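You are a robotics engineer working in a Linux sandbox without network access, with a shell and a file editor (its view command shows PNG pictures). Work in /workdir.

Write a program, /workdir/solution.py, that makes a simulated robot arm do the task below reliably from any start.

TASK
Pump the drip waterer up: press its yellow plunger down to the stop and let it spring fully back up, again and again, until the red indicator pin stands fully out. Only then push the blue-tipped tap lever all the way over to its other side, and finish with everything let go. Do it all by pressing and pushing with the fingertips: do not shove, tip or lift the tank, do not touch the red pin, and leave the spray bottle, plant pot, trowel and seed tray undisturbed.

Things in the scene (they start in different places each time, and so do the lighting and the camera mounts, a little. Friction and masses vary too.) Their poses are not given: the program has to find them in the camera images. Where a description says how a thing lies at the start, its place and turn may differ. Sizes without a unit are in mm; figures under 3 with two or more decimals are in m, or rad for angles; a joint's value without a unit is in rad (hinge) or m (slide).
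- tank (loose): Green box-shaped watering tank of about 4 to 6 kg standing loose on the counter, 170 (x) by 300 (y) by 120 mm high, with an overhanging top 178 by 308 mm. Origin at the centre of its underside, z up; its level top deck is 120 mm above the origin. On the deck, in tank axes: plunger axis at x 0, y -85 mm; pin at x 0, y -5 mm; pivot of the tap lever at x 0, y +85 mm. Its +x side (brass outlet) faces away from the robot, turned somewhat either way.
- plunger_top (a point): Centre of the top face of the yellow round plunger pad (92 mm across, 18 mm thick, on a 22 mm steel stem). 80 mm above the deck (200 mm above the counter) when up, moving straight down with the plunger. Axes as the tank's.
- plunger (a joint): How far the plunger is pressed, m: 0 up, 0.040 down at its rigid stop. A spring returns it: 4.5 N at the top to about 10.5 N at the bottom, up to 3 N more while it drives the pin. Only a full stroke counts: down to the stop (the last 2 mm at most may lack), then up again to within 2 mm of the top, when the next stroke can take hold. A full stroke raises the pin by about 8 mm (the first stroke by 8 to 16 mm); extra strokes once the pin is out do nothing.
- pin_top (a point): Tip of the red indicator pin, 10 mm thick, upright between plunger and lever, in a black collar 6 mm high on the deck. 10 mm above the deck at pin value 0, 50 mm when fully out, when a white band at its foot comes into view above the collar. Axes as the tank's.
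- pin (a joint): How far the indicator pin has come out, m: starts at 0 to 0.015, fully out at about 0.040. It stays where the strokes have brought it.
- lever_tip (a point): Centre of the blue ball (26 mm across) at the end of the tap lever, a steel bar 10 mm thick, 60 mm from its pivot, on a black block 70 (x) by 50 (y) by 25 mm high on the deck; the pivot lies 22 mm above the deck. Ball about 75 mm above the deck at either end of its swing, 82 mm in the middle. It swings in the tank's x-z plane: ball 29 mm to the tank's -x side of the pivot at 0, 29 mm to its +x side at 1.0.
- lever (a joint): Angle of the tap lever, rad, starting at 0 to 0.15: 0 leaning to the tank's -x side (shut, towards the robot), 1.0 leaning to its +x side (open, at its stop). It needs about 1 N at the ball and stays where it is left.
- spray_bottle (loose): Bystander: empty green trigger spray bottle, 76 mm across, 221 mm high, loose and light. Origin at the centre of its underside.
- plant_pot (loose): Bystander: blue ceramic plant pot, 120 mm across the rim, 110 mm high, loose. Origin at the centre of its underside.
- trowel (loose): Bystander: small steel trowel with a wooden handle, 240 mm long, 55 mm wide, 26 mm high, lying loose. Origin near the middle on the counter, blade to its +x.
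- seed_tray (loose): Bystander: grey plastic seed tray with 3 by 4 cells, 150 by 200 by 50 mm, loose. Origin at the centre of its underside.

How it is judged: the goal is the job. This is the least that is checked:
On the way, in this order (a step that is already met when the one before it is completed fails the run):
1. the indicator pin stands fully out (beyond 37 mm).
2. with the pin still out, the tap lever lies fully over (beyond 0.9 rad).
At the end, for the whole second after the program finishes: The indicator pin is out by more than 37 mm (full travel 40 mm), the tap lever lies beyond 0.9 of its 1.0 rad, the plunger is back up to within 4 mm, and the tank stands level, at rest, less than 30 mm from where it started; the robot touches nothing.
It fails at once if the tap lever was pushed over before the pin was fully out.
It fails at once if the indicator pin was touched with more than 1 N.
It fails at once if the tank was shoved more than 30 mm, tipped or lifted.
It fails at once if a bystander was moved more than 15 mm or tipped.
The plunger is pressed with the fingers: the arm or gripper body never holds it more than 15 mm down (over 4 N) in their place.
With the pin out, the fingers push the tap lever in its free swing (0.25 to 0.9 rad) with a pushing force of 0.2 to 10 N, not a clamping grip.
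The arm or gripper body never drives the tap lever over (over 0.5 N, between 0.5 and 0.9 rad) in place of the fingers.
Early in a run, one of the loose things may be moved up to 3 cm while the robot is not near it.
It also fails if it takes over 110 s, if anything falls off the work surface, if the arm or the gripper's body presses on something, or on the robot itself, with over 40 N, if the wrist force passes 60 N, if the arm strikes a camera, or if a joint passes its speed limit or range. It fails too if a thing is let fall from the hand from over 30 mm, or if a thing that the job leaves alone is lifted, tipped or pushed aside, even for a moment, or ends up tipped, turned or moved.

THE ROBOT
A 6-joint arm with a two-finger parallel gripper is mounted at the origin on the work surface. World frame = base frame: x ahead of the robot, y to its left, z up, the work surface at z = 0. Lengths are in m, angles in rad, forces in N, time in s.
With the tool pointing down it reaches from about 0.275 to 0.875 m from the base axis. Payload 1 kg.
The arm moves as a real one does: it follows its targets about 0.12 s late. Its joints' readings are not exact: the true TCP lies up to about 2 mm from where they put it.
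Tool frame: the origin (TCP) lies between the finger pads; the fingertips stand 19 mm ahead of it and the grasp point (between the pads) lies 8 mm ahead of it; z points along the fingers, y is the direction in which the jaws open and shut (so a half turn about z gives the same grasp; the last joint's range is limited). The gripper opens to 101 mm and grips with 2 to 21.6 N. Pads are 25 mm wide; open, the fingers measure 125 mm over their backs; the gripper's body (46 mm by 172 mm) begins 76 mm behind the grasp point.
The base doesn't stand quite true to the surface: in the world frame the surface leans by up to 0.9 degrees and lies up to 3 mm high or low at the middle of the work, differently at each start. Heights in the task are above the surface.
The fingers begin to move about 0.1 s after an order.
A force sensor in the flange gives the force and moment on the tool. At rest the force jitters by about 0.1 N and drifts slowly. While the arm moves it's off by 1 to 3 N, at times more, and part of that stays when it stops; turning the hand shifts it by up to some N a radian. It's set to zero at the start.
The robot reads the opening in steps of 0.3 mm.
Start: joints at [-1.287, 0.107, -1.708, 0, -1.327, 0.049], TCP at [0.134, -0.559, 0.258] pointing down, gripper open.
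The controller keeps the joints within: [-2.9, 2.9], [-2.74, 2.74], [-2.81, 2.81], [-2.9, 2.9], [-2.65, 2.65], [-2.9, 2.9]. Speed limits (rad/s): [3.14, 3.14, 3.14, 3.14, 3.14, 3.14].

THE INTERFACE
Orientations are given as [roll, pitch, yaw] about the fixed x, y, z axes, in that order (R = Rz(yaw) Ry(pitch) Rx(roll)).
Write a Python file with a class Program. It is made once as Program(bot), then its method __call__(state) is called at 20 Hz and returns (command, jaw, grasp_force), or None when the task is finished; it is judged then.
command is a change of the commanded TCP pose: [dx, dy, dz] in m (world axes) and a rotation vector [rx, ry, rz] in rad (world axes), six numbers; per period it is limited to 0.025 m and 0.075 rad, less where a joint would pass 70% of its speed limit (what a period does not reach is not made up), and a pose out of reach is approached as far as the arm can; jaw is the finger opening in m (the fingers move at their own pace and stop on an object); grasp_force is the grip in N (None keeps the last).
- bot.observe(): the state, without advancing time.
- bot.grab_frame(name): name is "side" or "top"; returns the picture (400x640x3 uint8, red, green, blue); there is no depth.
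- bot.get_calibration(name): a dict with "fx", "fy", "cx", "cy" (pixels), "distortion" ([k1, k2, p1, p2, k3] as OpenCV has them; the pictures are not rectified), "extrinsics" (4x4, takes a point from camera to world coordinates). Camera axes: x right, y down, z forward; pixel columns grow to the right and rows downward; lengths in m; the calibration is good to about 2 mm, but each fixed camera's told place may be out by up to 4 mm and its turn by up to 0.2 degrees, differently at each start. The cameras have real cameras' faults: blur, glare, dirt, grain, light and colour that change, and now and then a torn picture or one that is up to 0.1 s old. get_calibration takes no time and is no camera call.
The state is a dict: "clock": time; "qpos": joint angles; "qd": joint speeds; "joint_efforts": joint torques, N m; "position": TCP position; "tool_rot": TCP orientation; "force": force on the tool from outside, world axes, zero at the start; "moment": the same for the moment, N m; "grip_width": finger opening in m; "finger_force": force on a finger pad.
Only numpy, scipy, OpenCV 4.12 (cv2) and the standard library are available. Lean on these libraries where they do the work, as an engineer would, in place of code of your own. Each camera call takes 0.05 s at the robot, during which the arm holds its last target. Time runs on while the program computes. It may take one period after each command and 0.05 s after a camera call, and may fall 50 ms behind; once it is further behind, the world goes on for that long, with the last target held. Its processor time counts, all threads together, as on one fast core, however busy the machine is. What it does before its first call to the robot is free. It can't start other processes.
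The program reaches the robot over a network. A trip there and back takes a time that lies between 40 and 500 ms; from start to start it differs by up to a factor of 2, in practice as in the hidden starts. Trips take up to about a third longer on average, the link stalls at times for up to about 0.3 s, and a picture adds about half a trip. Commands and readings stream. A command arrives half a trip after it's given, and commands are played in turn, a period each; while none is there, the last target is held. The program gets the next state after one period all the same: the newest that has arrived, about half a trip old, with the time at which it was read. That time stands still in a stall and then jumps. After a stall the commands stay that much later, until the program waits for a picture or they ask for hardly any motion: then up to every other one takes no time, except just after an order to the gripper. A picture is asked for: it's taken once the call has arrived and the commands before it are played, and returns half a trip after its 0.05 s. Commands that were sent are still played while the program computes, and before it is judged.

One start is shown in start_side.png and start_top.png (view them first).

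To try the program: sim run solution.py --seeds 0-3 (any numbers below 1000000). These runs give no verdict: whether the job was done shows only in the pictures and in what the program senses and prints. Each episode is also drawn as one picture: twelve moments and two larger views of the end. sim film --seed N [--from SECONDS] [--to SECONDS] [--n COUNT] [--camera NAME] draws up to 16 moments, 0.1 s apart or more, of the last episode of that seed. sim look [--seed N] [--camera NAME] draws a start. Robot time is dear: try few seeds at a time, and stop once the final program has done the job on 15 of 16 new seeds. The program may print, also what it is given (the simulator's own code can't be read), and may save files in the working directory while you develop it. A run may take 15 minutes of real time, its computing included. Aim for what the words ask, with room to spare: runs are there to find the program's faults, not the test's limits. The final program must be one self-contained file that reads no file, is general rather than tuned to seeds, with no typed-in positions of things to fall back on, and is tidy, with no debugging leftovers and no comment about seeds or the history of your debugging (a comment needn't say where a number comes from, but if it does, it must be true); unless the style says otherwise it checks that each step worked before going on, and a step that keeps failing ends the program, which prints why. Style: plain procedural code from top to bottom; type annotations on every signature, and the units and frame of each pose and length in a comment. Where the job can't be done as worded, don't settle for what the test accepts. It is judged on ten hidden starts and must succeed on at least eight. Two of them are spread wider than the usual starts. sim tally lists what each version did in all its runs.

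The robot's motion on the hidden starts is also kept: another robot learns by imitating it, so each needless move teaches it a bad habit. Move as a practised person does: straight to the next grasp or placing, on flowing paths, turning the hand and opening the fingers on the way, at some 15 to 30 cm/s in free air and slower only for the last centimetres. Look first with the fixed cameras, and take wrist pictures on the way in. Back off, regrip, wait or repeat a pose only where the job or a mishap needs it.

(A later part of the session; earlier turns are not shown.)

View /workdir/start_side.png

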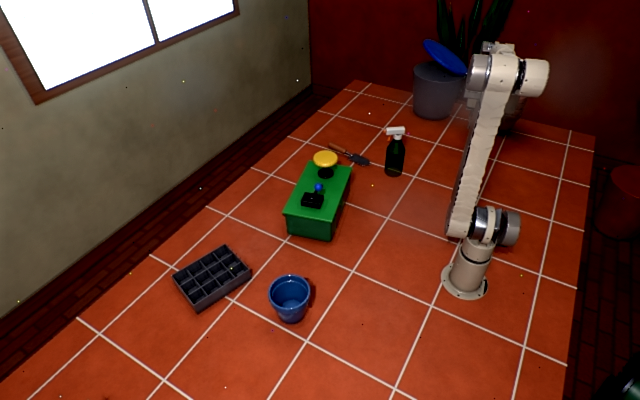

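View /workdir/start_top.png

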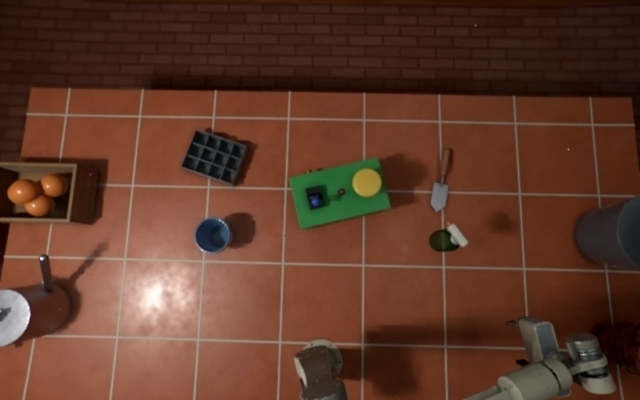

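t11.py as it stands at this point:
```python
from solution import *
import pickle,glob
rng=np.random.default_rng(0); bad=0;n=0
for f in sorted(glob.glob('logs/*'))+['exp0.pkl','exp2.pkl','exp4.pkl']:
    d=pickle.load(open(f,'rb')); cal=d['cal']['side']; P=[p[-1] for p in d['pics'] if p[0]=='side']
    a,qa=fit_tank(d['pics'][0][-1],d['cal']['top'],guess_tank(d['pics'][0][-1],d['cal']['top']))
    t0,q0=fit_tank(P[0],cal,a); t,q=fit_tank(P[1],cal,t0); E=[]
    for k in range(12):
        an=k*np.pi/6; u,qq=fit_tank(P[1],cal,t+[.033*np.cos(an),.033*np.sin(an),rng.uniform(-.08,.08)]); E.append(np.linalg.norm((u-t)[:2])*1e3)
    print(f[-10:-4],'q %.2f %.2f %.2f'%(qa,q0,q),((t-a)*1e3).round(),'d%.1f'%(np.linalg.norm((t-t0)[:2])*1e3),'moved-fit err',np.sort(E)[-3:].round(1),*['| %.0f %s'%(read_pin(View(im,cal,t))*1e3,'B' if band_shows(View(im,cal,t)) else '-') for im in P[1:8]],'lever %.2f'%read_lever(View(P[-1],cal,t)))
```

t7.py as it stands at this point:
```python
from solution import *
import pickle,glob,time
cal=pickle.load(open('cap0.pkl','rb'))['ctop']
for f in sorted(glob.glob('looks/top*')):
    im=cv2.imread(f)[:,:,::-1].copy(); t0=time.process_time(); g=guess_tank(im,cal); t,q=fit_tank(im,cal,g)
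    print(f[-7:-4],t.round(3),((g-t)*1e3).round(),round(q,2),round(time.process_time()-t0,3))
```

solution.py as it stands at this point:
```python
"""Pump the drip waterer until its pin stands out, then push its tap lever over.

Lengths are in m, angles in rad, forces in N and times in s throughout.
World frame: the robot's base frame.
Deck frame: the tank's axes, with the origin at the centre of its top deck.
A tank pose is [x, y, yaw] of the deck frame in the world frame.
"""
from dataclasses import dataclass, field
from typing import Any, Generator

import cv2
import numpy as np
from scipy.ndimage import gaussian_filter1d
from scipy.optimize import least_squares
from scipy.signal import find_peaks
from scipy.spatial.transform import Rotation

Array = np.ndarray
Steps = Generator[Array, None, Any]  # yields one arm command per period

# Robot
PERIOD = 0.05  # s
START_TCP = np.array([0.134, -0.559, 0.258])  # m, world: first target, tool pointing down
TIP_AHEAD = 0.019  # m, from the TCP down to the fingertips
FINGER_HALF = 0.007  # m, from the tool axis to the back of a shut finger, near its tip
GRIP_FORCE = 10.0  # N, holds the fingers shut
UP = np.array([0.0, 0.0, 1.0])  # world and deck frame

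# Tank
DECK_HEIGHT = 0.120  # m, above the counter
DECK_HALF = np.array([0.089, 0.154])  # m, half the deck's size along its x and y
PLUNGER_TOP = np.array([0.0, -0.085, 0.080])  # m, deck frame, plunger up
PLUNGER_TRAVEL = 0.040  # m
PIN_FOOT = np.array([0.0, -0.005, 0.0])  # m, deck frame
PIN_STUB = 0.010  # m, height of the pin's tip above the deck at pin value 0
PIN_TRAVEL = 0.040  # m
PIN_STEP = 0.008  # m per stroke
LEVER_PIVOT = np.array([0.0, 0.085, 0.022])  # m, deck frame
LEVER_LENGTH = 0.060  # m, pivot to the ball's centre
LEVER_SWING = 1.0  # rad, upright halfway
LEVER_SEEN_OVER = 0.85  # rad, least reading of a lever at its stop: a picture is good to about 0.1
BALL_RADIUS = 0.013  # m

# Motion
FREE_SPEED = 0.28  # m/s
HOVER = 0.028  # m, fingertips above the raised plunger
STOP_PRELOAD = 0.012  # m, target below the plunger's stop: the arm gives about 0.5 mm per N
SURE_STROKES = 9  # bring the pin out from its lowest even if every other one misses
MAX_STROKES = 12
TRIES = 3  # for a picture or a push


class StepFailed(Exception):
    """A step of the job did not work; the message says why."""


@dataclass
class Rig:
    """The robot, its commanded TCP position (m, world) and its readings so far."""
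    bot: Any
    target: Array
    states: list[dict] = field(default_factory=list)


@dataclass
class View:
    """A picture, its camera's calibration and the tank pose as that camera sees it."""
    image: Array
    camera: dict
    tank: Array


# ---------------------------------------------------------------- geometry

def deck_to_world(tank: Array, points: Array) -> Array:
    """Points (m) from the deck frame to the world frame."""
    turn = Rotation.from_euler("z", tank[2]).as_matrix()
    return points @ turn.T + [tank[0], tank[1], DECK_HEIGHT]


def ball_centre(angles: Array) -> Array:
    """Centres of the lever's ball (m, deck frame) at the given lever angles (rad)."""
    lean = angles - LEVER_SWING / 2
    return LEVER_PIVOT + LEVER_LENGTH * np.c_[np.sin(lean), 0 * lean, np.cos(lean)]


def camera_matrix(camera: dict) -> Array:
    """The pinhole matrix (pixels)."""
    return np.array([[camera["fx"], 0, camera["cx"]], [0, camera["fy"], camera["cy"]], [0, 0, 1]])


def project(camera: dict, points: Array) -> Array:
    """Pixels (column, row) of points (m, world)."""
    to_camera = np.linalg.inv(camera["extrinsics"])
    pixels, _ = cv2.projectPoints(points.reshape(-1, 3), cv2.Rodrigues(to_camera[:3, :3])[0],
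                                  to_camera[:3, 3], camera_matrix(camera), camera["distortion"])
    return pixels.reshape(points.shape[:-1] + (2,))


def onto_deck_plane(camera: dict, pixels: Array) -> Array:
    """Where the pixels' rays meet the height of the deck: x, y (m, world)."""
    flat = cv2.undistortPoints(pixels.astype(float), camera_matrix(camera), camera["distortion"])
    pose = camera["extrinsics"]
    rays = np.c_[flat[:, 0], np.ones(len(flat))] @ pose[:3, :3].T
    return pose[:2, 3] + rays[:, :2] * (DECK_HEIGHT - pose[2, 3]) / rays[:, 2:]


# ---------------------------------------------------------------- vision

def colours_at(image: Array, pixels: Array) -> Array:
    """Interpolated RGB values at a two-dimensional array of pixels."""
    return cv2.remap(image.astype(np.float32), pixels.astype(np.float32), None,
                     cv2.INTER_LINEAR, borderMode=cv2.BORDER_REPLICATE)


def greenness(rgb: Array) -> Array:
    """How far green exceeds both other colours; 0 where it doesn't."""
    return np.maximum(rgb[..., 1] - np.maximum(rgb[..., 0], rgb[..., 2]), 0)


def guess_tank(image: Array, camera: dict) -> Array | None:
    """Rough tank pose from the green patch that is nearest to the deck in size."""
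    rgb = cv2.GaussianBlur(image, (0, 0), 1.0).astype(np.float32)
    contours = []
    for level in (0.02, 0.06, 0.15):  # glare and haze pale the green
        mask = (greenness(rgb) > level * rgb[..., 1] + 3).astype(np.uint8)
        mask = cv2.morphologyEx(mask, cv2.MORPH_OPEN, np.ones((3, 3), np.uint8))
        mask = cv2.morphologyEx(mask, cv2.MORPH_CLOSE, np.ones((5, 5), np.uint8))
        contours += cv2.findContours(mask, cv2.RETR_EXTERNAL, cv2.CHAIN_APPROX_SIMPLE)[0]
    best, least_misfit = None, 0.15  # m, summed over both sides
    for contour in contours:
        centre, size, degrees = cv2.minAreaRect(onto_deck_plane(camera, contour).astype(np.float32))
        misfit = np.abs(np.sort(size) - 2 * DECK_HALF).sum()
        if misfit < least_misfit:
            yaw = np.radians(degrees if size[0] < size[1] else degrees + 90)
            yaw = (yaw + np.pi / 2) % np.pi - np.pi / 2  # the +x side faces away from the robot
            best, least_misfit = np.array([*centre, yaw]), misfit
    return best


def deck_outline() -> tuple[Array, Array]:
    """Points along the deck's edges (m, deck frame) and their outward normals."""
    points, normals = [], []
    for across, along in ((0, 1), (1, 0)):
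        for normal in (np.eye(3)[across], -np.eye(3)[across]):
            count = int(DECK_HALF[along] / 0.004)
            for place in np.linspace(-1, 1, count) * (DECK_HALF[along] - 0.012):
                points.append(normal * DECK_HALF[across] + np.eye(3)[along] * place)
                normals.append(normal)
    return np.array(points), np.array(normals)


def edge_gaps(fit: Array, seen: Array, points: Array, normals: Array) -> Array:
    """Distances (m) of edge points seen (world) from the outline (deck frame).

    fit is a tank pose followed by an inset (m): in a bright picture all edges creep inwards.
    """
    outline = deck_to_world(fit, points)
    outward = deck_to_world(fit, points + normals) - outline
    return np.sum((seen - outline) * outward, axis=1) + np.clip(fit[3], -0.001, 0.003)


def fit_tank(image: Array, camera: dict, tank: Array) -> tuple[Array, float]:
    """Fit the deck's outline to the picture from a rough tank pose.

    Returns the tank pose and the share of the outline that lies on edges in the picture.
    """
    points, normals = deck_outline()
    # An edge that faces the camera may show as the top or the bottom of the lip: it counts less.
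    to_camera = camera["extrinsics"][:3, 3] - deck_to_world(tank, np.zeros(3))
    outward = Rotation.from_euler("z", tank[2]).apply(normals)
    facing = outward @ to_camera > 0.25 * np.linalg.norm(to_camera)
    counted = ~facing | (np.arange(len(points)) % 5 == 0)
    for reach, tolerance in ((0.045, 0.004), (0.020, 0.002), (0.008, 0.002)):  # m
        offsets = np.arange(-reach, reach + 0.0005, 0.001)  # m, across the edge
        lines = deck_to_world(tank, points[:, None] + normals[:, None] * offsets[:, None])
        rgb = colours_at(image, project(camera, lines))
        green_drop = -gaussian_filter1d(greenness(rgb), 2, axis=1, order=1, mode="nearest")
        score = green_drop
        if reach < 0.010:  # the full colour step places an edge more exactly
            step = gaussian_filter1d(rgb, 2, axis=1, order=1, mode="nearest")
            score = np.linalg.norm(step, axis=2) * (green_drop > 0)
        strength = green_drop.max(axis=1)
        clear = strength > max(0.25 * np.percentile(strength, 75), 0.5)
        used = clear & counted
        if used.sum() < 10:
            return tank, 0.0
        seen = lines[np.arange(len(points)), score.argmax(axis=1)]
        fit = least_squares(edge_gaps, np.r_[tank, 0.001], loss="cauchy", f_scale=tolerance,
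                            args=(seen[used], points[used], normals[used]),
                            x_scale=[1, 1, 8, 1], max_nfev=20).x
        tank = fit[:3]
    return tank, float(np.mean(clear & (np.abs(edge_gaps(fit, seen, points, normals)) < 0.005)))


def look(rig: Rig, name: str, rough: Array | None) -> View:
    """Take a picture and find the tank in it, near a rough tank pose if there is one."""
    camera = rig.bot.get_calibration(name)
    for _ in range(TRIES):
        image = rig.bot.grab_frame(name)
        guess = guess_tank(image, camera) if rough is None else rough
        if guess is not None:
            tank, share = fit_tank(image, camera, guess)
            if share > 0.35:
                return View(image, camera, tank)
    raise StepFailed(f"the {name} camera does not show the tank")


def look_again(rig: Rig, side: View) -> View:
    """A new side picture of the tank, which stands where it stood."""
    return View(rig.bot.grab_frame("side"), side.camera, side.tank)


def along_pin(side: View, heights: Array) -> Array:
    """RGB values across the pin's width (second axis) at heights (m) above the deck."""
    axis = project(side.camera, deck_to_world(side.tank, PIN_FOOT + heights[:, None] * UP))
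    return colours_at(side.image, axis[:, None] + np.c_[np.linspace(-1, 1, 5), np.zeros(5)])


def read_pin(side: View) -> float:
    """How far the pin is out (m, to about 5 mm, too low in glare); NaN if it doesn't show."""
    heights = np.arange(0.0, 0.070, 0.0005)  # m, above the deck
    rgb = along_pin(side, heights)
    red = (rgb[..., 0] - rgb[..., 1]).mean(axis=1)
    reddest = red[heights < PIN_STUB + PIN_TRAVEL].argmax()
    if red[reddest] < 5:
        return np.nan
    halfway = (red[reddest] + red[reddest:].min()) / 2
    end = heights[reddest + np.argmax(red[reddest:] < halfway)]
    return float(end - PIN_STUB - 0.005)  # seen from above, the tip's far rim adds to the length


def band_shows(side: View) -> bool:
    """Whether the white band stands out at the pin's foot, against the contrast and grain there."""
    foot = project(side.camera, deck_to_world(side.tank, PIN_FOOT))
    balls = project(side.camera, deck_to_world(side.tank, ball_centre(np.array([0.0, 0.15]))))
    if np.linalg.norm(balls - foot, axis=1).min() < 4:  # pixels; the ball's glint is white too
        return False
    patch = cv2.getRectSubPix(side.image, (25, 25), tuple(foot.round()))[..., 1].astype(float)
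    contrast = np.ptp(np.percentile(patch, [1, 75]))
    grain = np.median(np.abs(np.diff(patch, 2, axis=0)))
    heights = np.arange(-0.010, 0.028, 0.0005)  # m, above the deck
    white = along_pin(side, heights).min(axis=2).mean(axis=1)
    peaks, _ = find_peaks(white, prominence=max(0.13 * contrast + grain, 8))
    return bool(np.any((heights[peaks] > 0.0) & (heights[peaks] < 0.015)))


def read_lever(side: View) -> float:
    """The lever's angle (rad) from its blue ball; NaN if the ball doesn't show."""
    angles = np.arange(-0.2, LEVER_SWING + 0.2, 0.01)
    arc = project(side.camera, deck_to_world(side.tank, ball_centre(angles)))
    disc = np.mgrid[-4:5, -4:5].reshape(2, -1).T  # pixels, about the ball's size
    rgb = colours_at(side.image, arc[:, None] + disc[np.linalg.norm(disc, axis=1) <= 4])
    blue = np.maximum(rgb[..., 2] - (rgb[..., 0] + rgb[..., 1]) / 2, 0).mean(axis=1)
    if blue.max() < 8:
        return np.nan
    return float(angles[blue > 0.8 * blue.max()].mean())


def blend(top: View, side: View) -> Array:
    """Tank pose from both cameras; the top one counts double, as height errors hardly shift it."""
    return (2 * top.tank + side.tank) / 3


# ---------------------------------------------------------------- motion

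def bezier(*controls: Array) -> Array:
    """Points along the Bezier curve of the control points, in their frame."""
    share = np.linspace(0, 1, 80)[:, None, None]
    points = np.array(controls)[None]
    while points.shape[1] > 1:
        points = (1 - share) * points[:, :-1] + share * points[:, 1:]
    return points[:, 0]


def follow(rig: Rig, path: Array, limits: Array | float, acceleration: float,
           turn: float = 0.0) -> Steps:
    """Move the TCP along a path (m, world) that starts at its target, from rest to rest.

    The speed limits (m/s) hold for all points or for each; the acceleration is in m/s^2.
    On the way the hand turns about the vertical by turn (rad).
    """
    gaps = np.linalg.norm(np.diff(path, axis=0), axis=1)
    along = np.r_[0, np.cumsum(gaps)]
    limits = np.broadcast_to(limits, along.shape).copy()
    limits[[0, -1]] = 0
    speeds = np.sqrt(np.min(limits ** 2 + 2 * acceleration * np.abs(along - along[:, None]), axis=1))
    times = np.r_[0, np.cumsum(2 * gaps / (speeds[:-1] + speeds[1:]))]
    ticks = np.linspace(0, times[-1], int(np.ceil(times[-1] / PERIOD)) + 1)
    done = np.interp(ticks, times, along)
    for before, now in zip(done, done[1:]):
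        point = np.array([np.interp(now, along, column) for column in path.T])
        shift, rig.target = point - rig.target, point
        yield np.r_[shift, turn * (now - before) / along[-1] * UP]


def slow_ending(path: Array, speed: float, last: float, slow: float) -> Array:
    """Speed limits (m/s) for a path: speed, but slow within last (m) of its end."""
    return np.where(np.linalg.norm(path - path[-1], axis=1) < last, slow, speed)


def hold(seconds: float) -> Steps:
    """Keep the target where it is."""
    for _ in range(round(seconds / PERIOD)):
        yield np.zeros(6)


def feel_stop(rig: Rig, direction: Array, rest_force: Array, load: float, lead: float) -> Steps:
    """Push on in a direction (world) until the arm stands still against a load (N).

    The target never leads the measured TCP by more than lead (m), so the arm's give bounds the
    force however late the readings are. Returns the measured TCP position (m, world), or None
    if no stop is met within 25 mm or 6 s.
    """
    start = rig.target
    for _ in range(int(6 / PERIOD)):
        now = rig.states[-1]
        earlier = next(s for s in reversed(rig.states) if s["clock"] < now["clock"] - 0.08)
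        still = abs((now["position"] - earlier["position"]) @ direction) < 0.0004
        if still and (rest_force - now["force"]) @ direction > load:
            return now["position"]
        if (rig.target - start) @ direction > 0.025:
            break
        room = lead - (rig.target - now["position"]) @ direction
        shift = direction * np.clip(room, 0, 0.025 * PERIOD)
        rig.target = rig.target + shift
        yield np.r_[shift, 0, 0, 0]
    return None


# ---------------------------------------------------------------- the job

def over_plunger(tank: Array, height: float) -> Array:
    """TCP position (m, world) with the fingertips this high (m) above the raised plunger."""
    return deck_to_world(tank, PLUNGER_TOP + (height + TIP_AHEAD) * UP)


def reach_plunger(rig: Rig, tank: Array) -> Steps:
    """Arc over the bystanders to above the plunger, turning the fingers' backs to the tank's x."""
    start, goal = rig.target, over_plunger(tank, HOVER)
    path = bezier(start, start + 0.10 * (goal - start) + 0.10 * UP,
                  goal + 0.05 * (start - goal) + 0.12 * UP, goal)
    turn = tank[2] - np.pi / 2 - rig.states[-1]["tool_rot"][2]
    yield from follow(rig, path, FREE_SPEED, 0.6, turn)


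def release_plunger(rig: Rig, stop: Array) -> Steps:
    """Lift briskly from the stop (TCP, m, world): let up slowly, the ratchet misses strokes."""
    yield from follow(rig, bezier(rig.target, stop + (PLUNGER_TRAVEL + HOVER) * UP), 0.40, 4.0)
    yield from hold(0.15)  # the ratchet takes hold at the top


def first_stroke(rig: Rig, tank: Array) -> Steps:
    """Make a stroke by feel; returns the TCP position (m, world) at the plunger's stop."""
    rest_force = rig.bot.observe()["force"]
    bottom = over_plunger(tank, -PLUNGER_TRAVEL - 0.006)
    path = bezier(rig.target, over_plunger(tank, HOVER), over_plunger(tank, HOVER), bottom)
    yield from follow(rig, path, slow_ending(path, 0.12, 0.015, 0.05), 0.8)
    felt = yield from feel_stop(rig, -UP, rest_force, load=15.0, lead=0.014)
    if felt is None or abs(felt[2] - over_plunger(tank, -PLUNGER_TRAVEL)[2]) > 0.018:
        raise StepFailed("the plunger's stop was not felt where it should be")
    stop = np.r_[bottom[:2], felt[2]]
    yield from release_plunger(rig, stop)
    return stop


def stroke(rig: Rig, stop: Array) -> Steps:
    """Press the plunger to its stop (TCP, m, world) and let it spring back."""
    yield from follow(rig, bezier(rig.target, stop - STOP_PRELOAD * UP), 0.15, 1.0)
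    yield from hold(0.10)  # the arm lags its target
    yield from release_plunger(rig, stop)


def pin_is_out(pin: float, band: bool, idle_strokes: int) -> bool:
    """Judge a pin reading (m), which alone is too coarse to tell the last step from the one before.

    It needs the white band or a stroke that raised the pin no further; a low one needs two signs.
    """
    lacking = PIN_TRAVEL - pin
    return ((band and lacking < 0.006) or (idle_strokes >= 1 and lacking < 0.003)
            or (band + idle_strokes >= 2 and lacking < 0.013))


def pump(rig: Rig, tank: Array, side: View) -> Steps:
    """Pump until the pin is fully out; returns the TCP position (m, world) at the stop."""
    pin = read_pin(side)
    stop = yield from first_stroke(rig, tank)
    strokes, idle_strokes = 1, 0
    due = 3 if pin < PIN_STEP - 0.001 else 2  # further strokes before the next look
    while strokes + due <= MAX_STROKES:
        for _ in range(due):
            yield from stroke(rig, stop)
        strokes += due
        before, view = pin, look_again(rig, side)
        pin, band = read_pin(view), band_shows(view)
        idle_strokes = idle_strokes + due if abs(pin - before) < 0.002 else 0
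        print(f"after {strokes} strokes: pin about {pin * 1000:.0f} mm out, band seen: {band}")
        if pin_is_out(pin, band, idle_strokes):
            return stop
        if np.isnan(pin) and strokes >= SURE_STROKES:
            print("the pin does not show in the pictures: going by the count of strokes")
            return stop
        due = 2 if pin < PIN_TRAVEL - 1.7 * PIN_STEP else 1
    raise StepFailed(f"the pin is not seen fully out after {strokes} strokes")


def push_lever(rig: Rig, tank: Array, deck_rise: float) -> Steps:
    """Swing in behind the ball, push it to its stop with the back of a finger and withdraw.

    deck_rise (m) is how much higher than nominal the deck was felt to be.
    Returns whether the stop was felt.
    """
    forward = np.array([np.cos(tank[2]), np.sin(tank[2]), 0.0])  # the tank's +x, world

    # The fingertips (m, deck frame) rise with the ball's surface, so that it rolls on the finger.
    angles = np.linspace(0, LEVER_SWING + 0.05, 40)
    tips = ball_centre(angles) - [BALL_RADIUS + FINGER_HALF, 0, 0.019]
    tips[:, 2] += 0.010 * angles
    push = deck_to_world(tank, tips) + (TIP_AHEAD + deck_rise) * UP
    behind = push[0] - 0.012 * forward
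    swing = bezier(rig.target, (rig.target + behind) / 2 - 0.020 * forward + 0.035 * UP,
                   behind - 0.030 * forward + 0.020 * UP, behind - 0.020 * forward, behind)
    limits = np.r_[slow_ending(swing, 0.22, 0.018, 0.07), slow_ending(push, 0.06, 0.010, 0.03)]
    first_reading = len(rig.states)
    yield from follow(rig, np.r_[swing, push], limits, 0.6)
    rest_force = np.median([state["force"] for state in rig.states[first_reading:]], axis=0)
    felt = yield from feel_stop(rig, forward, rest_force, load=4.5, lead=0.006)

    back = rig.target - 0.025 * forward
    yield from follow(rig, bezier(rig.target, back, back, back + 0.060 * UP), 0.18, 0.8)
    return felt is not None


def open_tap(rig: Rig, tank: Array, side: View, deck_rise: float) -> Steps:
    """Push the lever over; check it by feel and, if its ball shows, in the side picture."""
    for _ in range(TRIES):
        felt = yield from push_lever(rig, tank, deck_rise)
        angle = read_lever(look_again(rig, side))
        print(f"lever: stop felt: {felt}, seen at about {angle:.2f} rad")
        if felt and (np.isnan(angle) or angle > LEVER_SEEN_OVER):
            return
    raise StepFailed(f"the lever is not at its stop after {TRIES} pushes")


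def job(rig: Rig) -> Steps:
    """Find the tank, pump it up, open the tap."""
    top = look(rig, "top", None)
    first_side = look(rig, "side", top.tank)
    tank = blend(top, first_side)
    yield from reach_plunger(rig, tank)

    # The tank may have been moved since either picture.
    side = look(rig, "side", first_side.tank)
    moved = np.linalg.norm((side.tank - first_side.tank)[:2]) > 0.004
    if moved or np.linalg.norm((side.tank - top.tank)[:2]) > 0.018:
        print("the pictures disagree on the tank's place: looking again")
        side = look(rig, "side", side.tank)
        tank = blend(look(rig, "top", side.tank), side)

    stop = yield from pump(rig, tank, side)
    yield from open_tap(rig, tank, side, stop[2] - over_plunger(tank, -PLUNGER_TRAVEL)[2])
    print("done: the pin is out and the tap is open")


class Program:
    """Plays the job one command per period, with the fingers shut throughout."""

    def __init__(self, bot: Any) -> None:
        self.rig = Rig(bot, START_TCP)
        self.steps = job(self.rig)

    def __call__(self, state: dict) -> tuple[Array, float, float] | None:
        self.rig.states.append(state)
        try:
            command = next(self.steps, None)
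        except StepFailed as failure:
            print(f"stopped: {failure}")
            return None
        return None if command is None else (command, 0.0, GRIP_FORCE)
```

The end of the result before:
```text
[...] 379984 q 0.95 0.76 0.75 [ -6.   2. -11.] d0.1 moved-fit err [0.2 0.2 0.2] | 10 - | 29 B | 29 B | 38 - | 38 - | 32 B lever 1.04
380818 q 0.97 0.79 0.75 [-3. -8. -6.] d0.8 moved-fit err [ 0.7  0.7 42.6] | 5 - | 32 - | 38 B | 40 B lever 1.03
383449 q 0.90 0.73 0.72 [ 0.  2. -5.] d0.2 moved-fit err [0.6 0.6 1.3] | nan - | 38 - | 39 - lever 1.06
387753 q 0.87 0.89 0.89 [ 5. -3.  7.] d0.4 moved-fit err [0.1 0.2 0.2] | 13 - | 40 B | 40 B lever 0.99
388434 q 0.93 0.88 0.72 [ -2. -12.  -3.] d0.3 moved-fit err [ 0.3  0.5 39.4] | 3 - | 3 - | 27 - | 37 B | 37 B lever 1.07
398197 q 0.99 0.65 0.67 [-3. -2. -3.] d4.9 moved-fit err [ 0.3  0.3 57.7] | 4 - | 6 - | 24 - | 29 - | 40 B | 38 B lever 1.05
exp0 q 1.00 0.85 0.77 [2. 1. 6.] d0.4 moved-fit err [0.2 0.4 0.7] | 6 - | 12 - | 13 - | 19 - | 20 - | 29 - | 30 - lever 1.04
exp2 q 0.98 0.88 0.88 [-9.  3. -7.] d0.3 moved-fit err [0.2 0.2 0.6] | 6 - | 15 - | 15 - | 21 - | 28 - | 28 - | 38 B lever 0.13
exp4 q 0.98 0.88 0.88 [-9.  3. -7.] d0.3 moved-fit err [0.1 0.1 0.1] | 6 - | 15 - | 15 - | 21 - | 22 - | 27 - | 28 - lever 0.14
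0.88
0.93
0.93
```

```bash
cd /workdir; python3 - <<'E'
s=open('solution.py').read()
def rep(a,b):
    global s
    assert s.count(a)==1,a
    s=s.replace(a,b)
rep("PIN_STUB - 0.005)","PIN_STUB - 0.004)")
rep('''def fit_tank(''','''def shift_to_edges(image: Array, camera: dict, tank: Array) -> Array:
    """The tank pose, shifted by up to 40 mm to where most of the outline lies on green edges."""
    cell, margin = 0.002, 20  # m, cells
    half = np.round(DECK_HALF / cell).astype(int)
    grid = np.mgrid[-half[0] - margin:half[0] + margin + 1, -half[1] - margin:half[1] + margin + 1]
    plane = deck_to_world(tank, np.dstack([*grid, 0 * grid[0]]) * cell)
    green = greenness(colours_at(image, project(camera, plane)))
    deck = np.pad(np.ones(2 * half + 1), margin)
    match = np.zeros((2 * margin + 1, 2 * margin + 1))
    for axis in (0, 1):
        slope = gaussian_filter1d(green, 2, axis=axis, order=1)
        edges = np.gradient(deck, axis=axis)[margin:-margin, margin:-margin].astype(np.float32)
        match += cv2.matchTemplate(np.sign(slope) * np.sqrt(np.abs(slope)), edges, cv2.TM_CCORR)
    shift = (np.array(np.unravel_index(match.argmax(), match.shape)) - margin) * cell
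    return np.r_[deck_to_world(tank, np.r_[shift, 0])[:2], tank[2]]


def fit_tank(''')
rep('''    points, normals = deck_outline()
''','''    tank = shift_to_edges(image, camera, tank)
    points, normals = deck_outline()
''')
rep("((0.045, 0.004), (0.020, 0.002), (0.008, 0.002))","((0.022, 0.004), (0.014, 0.002), (0.008, 0.002))")
open('solution.py','w').write(s)
E
python3 t11.py | cut -c1-150; python3 t7.py | awk '{print $(NF-1), $NF}' | sort | head -4
cat > t12.py <<'E'
from solution import *
import pickle,glob
rng=np.random.default_rng(0)
for f in sorted(glob.glob('logs/*'))+['exp0.pkl']:
    d=pickle.load(open(f,'rb')); cal=d['cal']['top']; P=[p[-1] for p in d['pics'] if p[0]=='top']
    if len(P)<2: continue
    a=fit_tank(P[0],cal,guess_tank(P[0],cal))[0]
    for k in range(4):
        u,q=fit_tank(P[1],cal,a+np.r_[rng.uniform(-.012,.012,2),.02]); print(f,((u-a)*1e3).round(1),round(q,2))
E
python3 t12.py
```

```text
359131 q 0.99 0.88 0.88 [-2.  4. -5.] d0.0 moved-fit err [0.2 0.2 0.8] | 11 - | 39 B lever 0.15
362127 q 0.96 0.88 0.88 [-0. 10. -0.] d0.2 moved-fit err [0.2 0.2 0.5] | 12 - | 41 B | 41 B | 39 B lever 0.99
365236 q 0.99 0.75 0.75 [-3.  6. -1.] d0.8 moved-fit err [0.3 0.4 0.4] | 8 - | 36 - | 44 B | 45 B lever 0.17
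365330 q 0.97 0.87 0.87 [ 0. 11. 13.] d0.1 moved-fit err [0.2 0.2 0.2] | 7 - | 33 - | 41 B | 40 B lever 0.97
368344 q 1.00 0.79 0.76 [2. 1. 5.] d0.3 moved-fit err [0.2 0.3 0.3] | 7 - | 20 - | 37 B lever 0.17
370935 q 0.98 0.83 0.86 [ 9. 10.  1.] d0.5 moved-fit err [0.4 0.4 0.7] | 10 - | 42 - | 41 - | 42 - lever 0.99
372436 q 0.90 0.85 0.86 [ -2.  -3. -10.] d0.2 moved-fit err [1.2 1.3 1.7] | 11 - | 44 - | 45 B | 43 - lever 1.01
379984 q 0.95 0.76 0.75 [ -6.   2. -11.] d0.2 moved-fit err [0.3 0.3 0.7] | 10 - | 30 B | 30 - | 39 - | 38 - | 34 B lever 1.04
380818 q 0.96 0.79 0.74 [-2. -8. -7.] d1.1 moved-fit err [0.5 0.5 0.5] | 6 - | 33 - | 39 B | 40 B lever 1.03
383449 q 0.90 0.76 0.72 [ 0.  1. -5.] d0.4 moved-fit err [0.5 0.5 0.6] | nan - | 39 - | 39 - lever 1.06
387753 q 0.88 0.89 0.89 [ 5. -3.  7.] d0.4 moved-fit err [0.3 0.3 0.3] | 14 - | 41 B | 41 B lever 0.99
388434 q 0.93 0.88 0.73 [ -2. -12.  -4.] d0.8 moved-fit err [0.6 0.7 0.8] | 4 - | 3 - | 28 - | 37 B | 38 B lever 1.07
398197 q 0.99 0.66 0.67 [-3. -2. -2.] d6.4 moved-fit err [ 0.2  0.3 23.5] | 6 - | 7 - | 26 - | 30 - | 42 B | 38 B lever 1.05
exp0 q 1.00 0.79 0.84 [2. 1. 5.] d0.3 moved-fit err [0.2 0.4 0.5] | 7 - | 14 - | 14 - | 20 - | 21 - | 30 - | 31 - lever 1.05
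exp2 q 0.98 0.88 0.88 [-9.  3. -8.] d0.3 moved-fit err [0.2 0.2 0.2] | 7 - | 16 - | 16 - | 22 - | 28 - | 28 - | 39 B lever 0.13
exp4 q 0.98 0.88 0.88 [-9.  3. -8.] d0.3 moved-fit err [0.2 0.2 0.2] | 7 - | 16 - | 16 - | 22 - | 23 - | 28 - | 28 - lever 0.13
0.88 0.056
0.93 0.055
0.93 0.055
0.93 0.057
logs/388434.pkl [0.4 5.8 9.5] 0.49
logs/388434.pkl [ 0.4  5.7 10.3] 0.5
logs/388434.pkl [0.4 5.7 9.9] 0.5
logs/388434.pkl [ 0.4  5.6 11.1] 0.52
logs/398197.pkl [-0.1 -1.4 -2. ] 0.74
logs/398197.pkl [-0.1 -1.3 -1.2] 0.74
logs/398197.pkl [-0.2 -1.4 -1.7] 0.74
logs/398197.pkl [-0.2 -1.5 -2.1] 0.74
exp0.pkl [ 0.3  0.1 -1.3] 0.75
exp0.pkl [ 0.2  0.1 -1.8] 0.75
exp0.pkl [ 0.3  0.1 -1.3] 0.75
exp0.pkl [ 0.3  0.2 -1.8] 0.75
```

```bash
cd /workdir; sed -i 's/if share > 0.35:/if share > 0.3:/' solution.py; awk 'length>100{print FILENAME": "FNR": "length}' solution.py; sim run solution.py --seeds 300-307 | grep -v drawn
```

```text
solution.py: 305: 101
seed 300: ran (16.69 s)
  peaks (forces smoothed over 0.04 s; joint_speed as a share of its limit): {'wrist_N': 18.89, 'joint_speed': 0.19}
  printed:
    after 3 strokes: pin about 34 mm out, band seen: False
    after 4 strokes: pin about 41 mm out, band seen: True
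    lever: stop felt: True, seen at about 1.01 rad
    done: the pin is out and the tap is open
seed 301: ran (17.62 s)
  peaks (forces smoothed over 0.04 s; joint_speed as a share of its limit): {'wrist_N': 22.58, 'joint_speed': 0.2}
  printed:
    after 4 strokes: pin about 42 mm out, band seen: False
    after 5 strokes: pin about 41 mm out, band seen: False
    lever: stop felt: True, seen at about 1.06 rad
    done: the pin is out and the tap is open
seed 302: ran (17.79 s)
  peaks (forces smoothed over 0.04 s; joint_speed as a share of its limit): {'wrist_N': 27.3, 'joint_speed': 0.23}
  printed:
    after 3 strokes: pin about 31 mm out, band seen: False
    after 4 strokes: pin about 43 mm out, band seen: False
    after 5 strokes: pin about 43 mm out, band seen: False
    lever: stop felt: True, seen at about 0.97 rad
    done: the pin is out and the tap is open
seed 303: ran (15.23 s)
  peaks (forces smoothed over 0.04 s; joint_speed as a share of its limit): {'wrist_N': 24.56, 'joint_speed': 0.26}
  printed:
    after 3 strokes: pin about 41 mm out, band seen: True
    lever: stop felt: True, seen at about 1.02 rad
    done: the pin is out and the tap is open
seed 304: ran (16.09 s)
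  peaks (forces smoothed over 0.04 s; joint_speed as a share of its limit): {'wrist_N': 26.7, 'joint_speed': 0.25}
  printed:
    after 4 strokes: pin about 38 mm out, band seen: True
    lever: stop felt: True, seen at about 1.07 rad
    done: the pin is out and the tap is open
seed 305: ran (16.16 s)
  peaks (forces smoothed over 0.04 s; joint_speed as a share of its limit): {'wrist_N': 20.58, 'joint_speed': 0.21}
  printed:
    after 4 strokes: pin about 41 mm out, band seen: True
    lever: stop felt: True, seen at about 0.98 rad
    done: the pin is out and the tap is open
seed 306: ran (18.96 s)
  peaks (forces smoothed over 0.04 s; joint_speed as a share of its limit): {'wrist_N': 19.21, 'joint_speed': 0.2}
  printed:
    after 3 strokes: pin about 24 mm out, band seen: False
    after 5 strokes: pin about 45 mm out, band seen: True
    lever: stop felt: True, seen at about 0.98 rad
    done: the pin is out and the tap is open
seed 307: ran (16.88 s)
  peaks (forces smoothed over 0.04 s; joint_speed as a share of its limit): {'wrist_N': 28.09, 'joint_speed': 0.22}
  printed:
    after 4 strokes: pin about 39 mm out, band seen: True
    lever: stop felt: True, seen at about 1.00 rad
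    done: the pin is out and the tap is open
8 run
```

```bash
cd /workdir; sim run solution.py --seeds 308-315 | grep -v drawn; sim tally | tail -4; python3 - <<'E'
import cv2,glob,numpy as np
r=[]
for s in range(300,316):
    im=cv2.imread(glob.glob(f'pics/film_*_{s}.png')[0])[675:,600:]
    f=im.astype(int); m=((f[...,1]-np.maximum(f[...,0],f[...,2]))>35).astype(np.uint8)
    n,l,st,c=cv2.connectedComponentsWithStats(m); k=1+st[1:,4].argmax(); x,y=c[k].astype(int)
    z=cv2.resize(im[y-65:y+30,x-50:x+45],None,fx=4,fy=4,interpolation=cv2.INTER_CUBIC); cv2.putText(z,str(s),(5,20),0,.7,(255,255,255),2); r.append(z)
cv2.imwrite('z.png',np.vstack([np.hstack(r[i:i+4]) for i in range(0,16,4)]))
E
```

View /workdir/z.png

```text
seed 308: ran (17.61 s)
  peaks (forces smoothed over 0.04 s; joint_speed as a share of its limit): {'wrist_N': 20.07, 'joint_speed': 0.19}
  printed:
    after 4 strokes: pin about 39 mm out, band seen: True
    lever: stop felt: True, seen at about 1.04 rad
    done: the pin is out and the tap is open
seed 309: ran (17.9 s)
  peaks (forces smoothed over 0.04 s; joint_speed as a share of its limit): {'wrist_N': 29.9, 'joint_speed': 0.31}
  printed:
    after 3 strokes: pin about 32 mm out, band seen: False
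    after 4 strokes: pin about 32 mm out, band seen: False
    after 5 strokes: pin about 41 mm out, band seen: True
    lever: stop felt: True, seen at about 1.01 rad
    done: the pin is out and the tap is open
seed 310: ran (18.5 s)
  peaks (forces smoothed over 0.04 s; joint_speed as a share of its limit): {'wrist_N': 27.04, 'joint_speed': 0.22}
  printed:
    after 3 strokes: pin about 34 mm out, band seen: False
    after 4 strokes: pin about 34 mm out, band seen: False
    after 5 strokes: pin about 35 mm out, band seen: False
    lever: stop felt: True, seen at about 1.05 rad
    done: the pin is out and the tap is open
seed 311: ran (19.19 s)
  peaks (forces smoothed over 0.04 s; joint_speed as a share of its limit): {'wrist_N': 22.1, 'joint_speed': 0.2}
  printed:
    after 3 strokes: pin about 32 mm out, band seen: False
    after 4 strokes: pin about 41 mm out, band seen: False
    after 5 strokes: pin about 42 mm out, band seen: False
    lever: stop felt: True, seen at about 1.03 rad
    done: the pin is out and the tap is open
seed 312: ran (16.23 s)
  peaks (forces smoothed over 0.04 s; joint_speed as a share of its limit): {'wrist_N': 23.81, 'joint_speed': 0.27}
  printed:
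    after 3 strokes: pin about 31 mm out, band seen: False
    after 4 strokes: pin about 39 mm out, band seen: True
    lever: stop felt: True, seen at about 1.04 rad
    done: the pin is out and the tap is open
seed 313: ran (17.82 s)
  peaks (forces smoothed over 0.04 s; joint_speed as a share of its limit): {'wrist_N': 29.98, 'joint_speed': 0.31}
  printed:
    after 3 strokes: pin about 22 mm out, band seen: False
    after 5 strokes: pin about 40 mm out, band seen: True
    lever: stop felt: True, seen at about 1.01 rad
    done: the pin is out and the tap is open
seed 314: ran (14.22 s)
  peaks (forces smoothed over 0.04 s; joint_speed as a share of its limit): {'wrist_N': 27.75, 'joint_speed': 0.25}
  printed:
    after 3 strokes: pin about 39 mm out, band seen: True
    lever: stop felt: True, seen at about 1.02 rad
    done: the pin is out and the tap is open
seed 315: ran (16.34 s)
  peaks (forces smoothed over 0.04 s; joint_speed as a share of its limit): {'wrist_N': 21.32, 'joint_speed': 0.19}
  printed:
    after 4 strokes: pin about 40 mm out, band seen: True
    lever: stop felt: True, seen at about 0.99 rad
    done: the pin is out and the tap is open
8 run
version 12, v3.py: 3 runs, on seeds 4,107,123; peak wrist force 30 N, highest fall 0 mm, largest shift of a thing to be left alone 0 mm
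version 13, solution.py: 8 runs, on seeds 200-207; peak wrist force 28 N, highest fall 0 mm, largest shift of a thing to be left alone 0 mm
version 14, dev.py: 2 runs, on seeds 203,205; peak wrist force 28 N, highest fall 0 mm, largest shift of a thing to be left alone 0 mm
version 15, solution.py as it stands: 16 runs, on seeds 300-315; peak wrist force 30 N, highest fall 0 mm, largest shift of a thing to be left alone 0 mm
```

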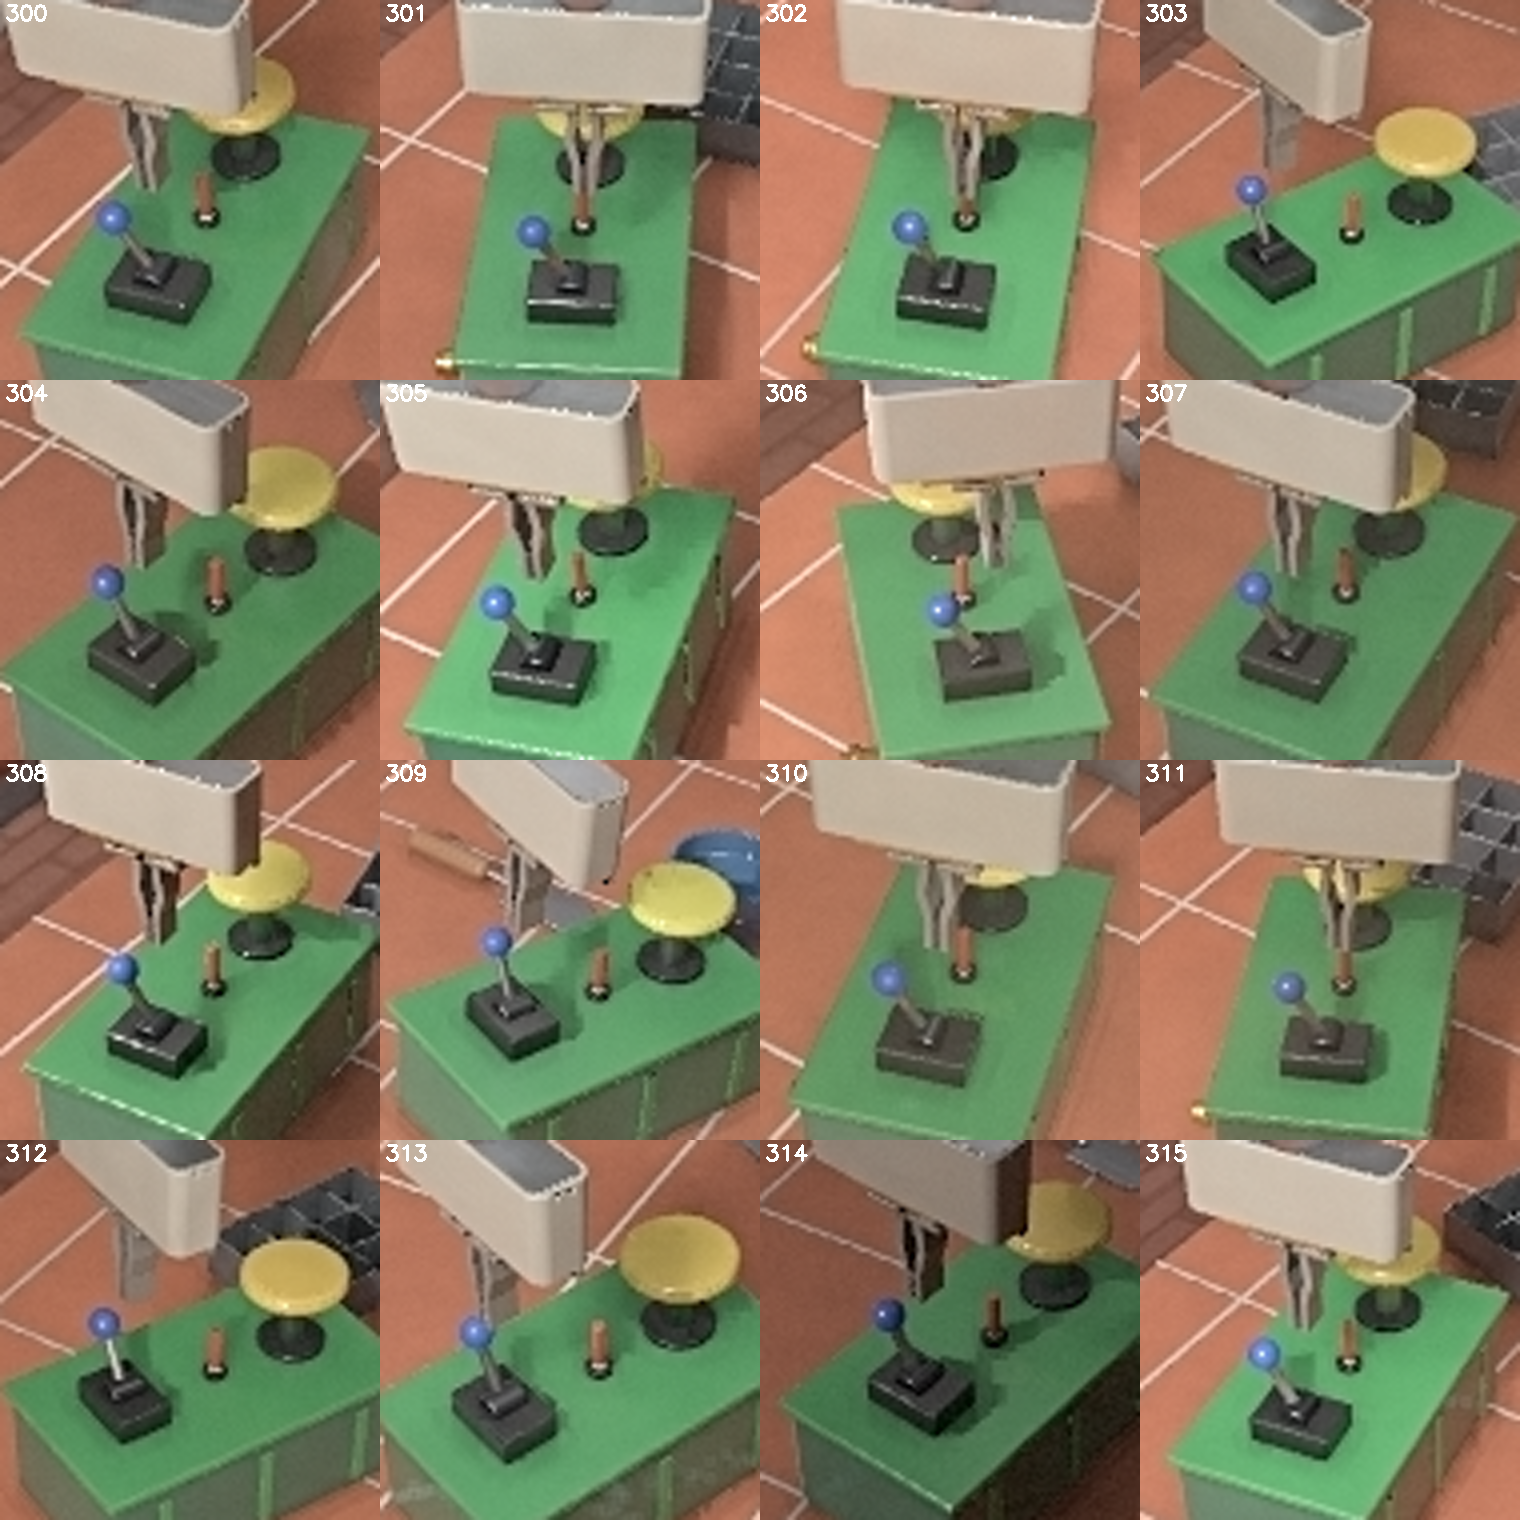

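```bash
cd /workdir; python3 - <<'E'
import cv2
z=cv2.imread('z.png'); cv2.imwrite('/tmp/z2.png',cv2.resize(cv2.hconcat([z[900:1010,900:1030],z[900:1010,1280:1410],z[900:1010,540:670]]),None,fx=3,fy=3,interpolation=cv2.INTER_CUBIC))
E
mkdir -p /tmp/dev; mv *.pkl e?.py v?.py t*.py an*.py sh*.py cr.py pins.py probe.py vis.py dev.py wrap.txt logs looks a20*.png v.png z*.png tops.png sides.png /tmp/dev/; rm -rf __pycache__; ls; sed -n '1,60p;128,225p' solution.py; tail -42 solution.py; sim tally | tail -1
```

View /tmp/z2.png

```text
pics
solution.py
start_side.png
start_top.png
"""Pump the drip waterer until its pin stands out, then push its tap lever over.

Lengths are in m, angles in rad, forces in N and times in s throughout.
World frame: the robot's base frame.
Deck frame: the tank's axes, with the origin at the centre of its top deck.
A tank pose is [x, y, yaw] of the deck frame in the world frame.
"""
from dataclasses import dataclass, field
from typing import Any, Generator

import cv2
import numpy as np
from scipy.ndimage import gaussian_filter1d
from scipy.optimize import least_squares
from scipy.signal import find_peaks
from scipy.spatial.transform import Rotation

Array = np.ndarray
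Steps = Generator[Array, None, Any]  # yields one arm command per period

# Robot
PERIOD = 0.05  # s
START_TCP = np.array([0.134, -0.559, 0.258])  # m, world: first target, tool pointing down
TIP_AHEAD = 0.019  # m, from the TCP down to the fingertips
FINGER_HALF = 0.007  # m, from the tool axis to the back of a shut finger, near its tip
GRIP_FORCE = 10.0  # N, holds the fingers shut
UP = np.array([0.0, 0.0, 1.0])  # world and deck frame

# Tank
DECK_HEIGHT = 0.120  # m, above the counter
DECK_HALF = np.array([0.089, 0.154])  # m, half the deck's size along its x and y
PLUNGER_TOP = np.array([0.0, -0.085, 0.080])  # m, deck frame, plunger up
PLUNGER_TRAVEL = 0.040  # m
PIN_FOOT = np.array([0.0, -0.005, 0.0])  # m, deck frame
PIN_STUB = 0.010  # m, height of the pin's tip above the deck at pin value 0
PIN_TRAVEL = 0.040  # m
PIN_STEP = 0.008  # m per stroke
LEVER_PIVOT = np.array([0.0, 0.085, 0.022])  # m, deck frame
LEVER_LENGTH = 0.060  # m, pivot to the ball's centre
LEVER_SWING = 1.0  # rad, upright halfway
LEVER_SEEN_OVER = 0.85  # rad, least reading of a lever at its stop: a picture is good to about 0.1
BALL_RADIUS = 0.013  # m

# Motion
FREE_SPEED = 0.28  # m/s
HOVER = 0.028  # m, fingertips above the raised plunger
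STOP_PRELOAD = 0.012  # m, target below the plunger's stop: the arm gives about 0.5 mm per N
SURE_STROKES = 9  # bring the pin out from its lowest even if every other one misses
MAX_STROKES = 12
TRIES = 3  # for a picture or a push


class StepFailed(Exception):
    """A step of the job did not work; the message says why."""


@dataclass
class Rig:
    """The robot, its commanded TCP position (m, world) and its readings so far."""
    bot: Any
        mask = cv2.morphologyEx(mask, cv2.MORPH_CLOSE, np.ones((5, 5), np.uint8))
        contours += cv2.findContours(mask, cv2.RETR_EXTERNAL, cv2.CHAIN_APPROX_SIMPLE)[0]
    best, least_misfit = None, 0.15  # m, summed over both sides
    for contour in contours:
        centre, size, degrees = cv2.minAreaRect(onto_deck_plane(camera, contour).astype(np.float32))
        misfit = np.abs(np.sort(size) - 2 * DECK_HALF).sum()
        if misfit < least_misfit:
            yaw = np.radians(degrees if size[0] < size[1] else degrees + 90)
            yaw = (yaw + np.pi / 2) % np.pi - np.pi / 2  # the +x side faces away from the robot
            best, least_misfit = np.array([*centre, yaw]), misfit
    return best


def deck_outline() -> tuple[Array, Array]:
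    """Points along the deck's edges (m, deck frame) and their outward normals."""
    points, normals = [], []
    for across, along in ((0, 1), (1, 0)):
        for normal in (np.eye(3)[across], -np.eye(3)[across]):
            count = int(DECK_HALF[along] / 0.004)
            for place in np.linspace(-1, 1, count) * (DECK_HALF[along] - 0.012):
                points.append(normal * DECK_HALF[across] + np.eye(3)[along] * place)
                normals.append(normal)
    return np.array(points), np.array(normals)


def edge_gaps(fit: Array, seen: Array, points: Array, normals: Array) -> Array:
    """Distances (m) of edge points seen (world) from the outline (deck frame).

    fit is a tank pose followed by an inset (m): in a bright picture all edges creep inwards.
    """
    outline = deck_to_world(fit, points)
    outward = deck_to_world(fit, points + normals) - outline
    return np.sum((seen - outline) * outward, axis=1) + np.clip(fit[3], -0.001, 0.003)


def shift_to_edges(image: Array, camera: dict, tank: Array) -> Array:
    """The tank pose, shifted by up to 40 mm to where most of the outline lies on green edges."""
    cell, margin = 0.002, 20  # m, cells
    half = np.round(DECK_HALF / cell).astype(int)
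    grid = np.mgrid[-half[0] - margin:half[0] + margin + 1, -half[1] - margin:half[1] + margin + 1]
    plane = deck_to_world(tank, np.dstack([*grid, 0 * grid[0]]) * cell)
    green = greenness(colours_at(image, project(camera, plane)))
    deck = np.pad(np.ones(2 * half + 1), margin)
    match = np.zeros((2 * margin + 1, 2 * margin + 1))
    for axis in (0, 1):
        slope = gaussian_filter1d(green, 2, axis=axis, order=1)
        edges = np.gradient(deck, axis=axis)[margin:-margin, margin:-margin].astype(np.float32)
        match += cv2.matchTemplate(np.sign(slope) * np.sqrt(np.abs(slope)), edges, cv2.TM_CCORR)
    shift = (np.array(np.unravel_index(match.argmax(), match.shape)) - margin) * cell
    return np.r_[deck_to_world(tank, np.r_[shift, 0])[:2], tank[2]]


def fit_tank(image: Array, camera: dict, tank: Array) -> tuple[Array, float]:
    """Fit the deck's outline to the picture from a rough tank pose.

    Returns the tank pose and the share of the outline that lies on edges in the picture.
    """
    tank = shift_to_edges(image, camera, tank)
    points, normals = deck_outline()
    # An edge that faces the camera may show as the top or the bottom of the lip: it counts less.
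    to_camera = camera["extrinsics"][:3, 3] - deck_to_world(tank, np.zeros(3))
    outward = Rotation.from_euler("z", tank[2]).apply(normals)
    facing = outward @ to_camera > 0.25 * np.linalg.norm(to_camera)
    counted = ~facing | (np.arange(len(points)) % 5 == 0)
    for reach, tolerance in ((0.022, 0.004), (0.014, 0.002), (0.008, 0.002)):  # m
        offsets = np.arange(-reach, reach + 0.0005, 0.001)  # m, across the edge
        lines = deck_to_world(tank, points[:, None] + normals[:, None] * offsets[:, None])
        rgb = colours_at(image, project(camera, lines))
        green_drop = -gaussian_filter1d(greenness(rgb), 2, axis=1, order=1, mode="nearest")
        score = green_drop
        if reach < 0.010:  # the full colour step places an edge more exactly
            step = gaussian_filter1d(rgb, 2, axis=1, order=1, mode="nearest")
            score = np.linalg.norm(step, axis=2) * (green_drop > 0)
        strength = green_drop.max(axis=1)
        clear = strength > max(0.25 * np.percentile(strength, 75), 0.5)
        used = clear & counted
        if used.sum() < 10:
            return tank, 0.0
        seen = lines[np.arange(len(points)), score.argmax(axis=1)]
        fit = least_squares(edge_gaps, np.r_[tank, 0.001], loss="cauchy", f_scale=tolerance,
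                            args=(seen[used], points[used], normals[used]),
                            x_scale=[1, 1, 8, 1], max_nfev=20).x
        tank = fit[:3]
    return tank, float(np.mean(clear & (np.abs(edge_gaps(fit, seen, points, normals)) < 0.005)))


def look(rig: Rig, name: str, rough: Array | None) -> View:
    """Take a picture and find the tank in it, near a rough tank pose if there is one."""
    camera = rig.bot.get_calibration(name)
    for _ in range(TRIES):
        image = rig.bot.grab_frame(name)
        guess = guess_tank(image, camera) if rough is None else rough
        if guess is not None:
            tank, share = fit_tank(image, camera, guess)
            if share > 0.3:
                return View(image, camera, tank)
    raise StepFailed(f"the {name} camera does not show the tank")

        angle = read_lever(look_again(rig, side))
        print(f"lever: stop felt: {felt}, seen at about {angle:.2f} rad")
        if felt and (np.isnan(angle) or angle > LEVER_SEEN_OVER):
            return
    raise StepFailed(f"the lever is not at its stop after {TRIES} pushes")


def job(rig: Rig) -> Steps:
    """Find the tank, pump it up, open the tap."""
    top = look(rig, "top", None)
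    first_side = look(rig, "side", top.tank)
    tank = blend(top, first_side)
    yield from reach_plunger(rig, tank)

    # The tank may have been moved since either picture.
    side = look(rig, "side", first_side.tank)
    moved = np.linalg.norm((side.tank - first_side.tank)[:2]) > 0.004
    if moved or np.linalg.norm((side.tank - top.tank)[:2]) > 0.018:
        print("the pictures disagree on the tank's place: looking again")
        side = look(rig, "side", side.tank)
        tank = blend(look(rig, "top", side.tank), side)

    stop = yield from pump(rig, tank, side)
    yield from open_tap(rig, tank, side, stop[2] - over_plunger(tank, -PLUNGER_TRAVEL)[2])
    print("done: the pin is out and the tap is open")


class Program:
    """Plays the job one command per period, with the fingers shut throughout."""

    def __init__(self, bot: Any) -> None:
        self.rig = Rig(bot, START_TCP)
        self.steps = job(self.rig)

    def __call__(self, state: dict) -> tuple[Array, float, float] | None:
        self.rig.states.append(state)
        try:
            command = next(self.steps, None)
        except StepFailed as failure:
            print(f"stopped: {failure}")
            return None
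        return None if command is None else (command, 0.0, GRIP_FORCE)
version 15, solution.py as it stands: 16 runs, on seeds 300-315; peak wrist force 30 N, highest fall 0 mm, largest shift of a thing to be left alone 0 mm
```

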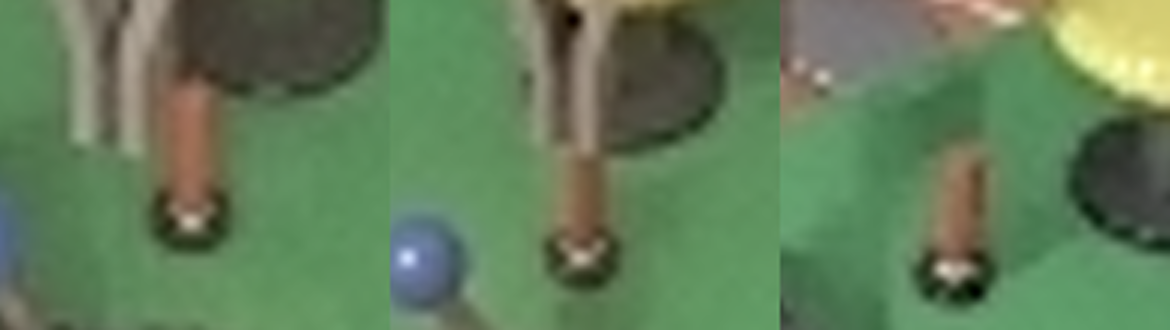

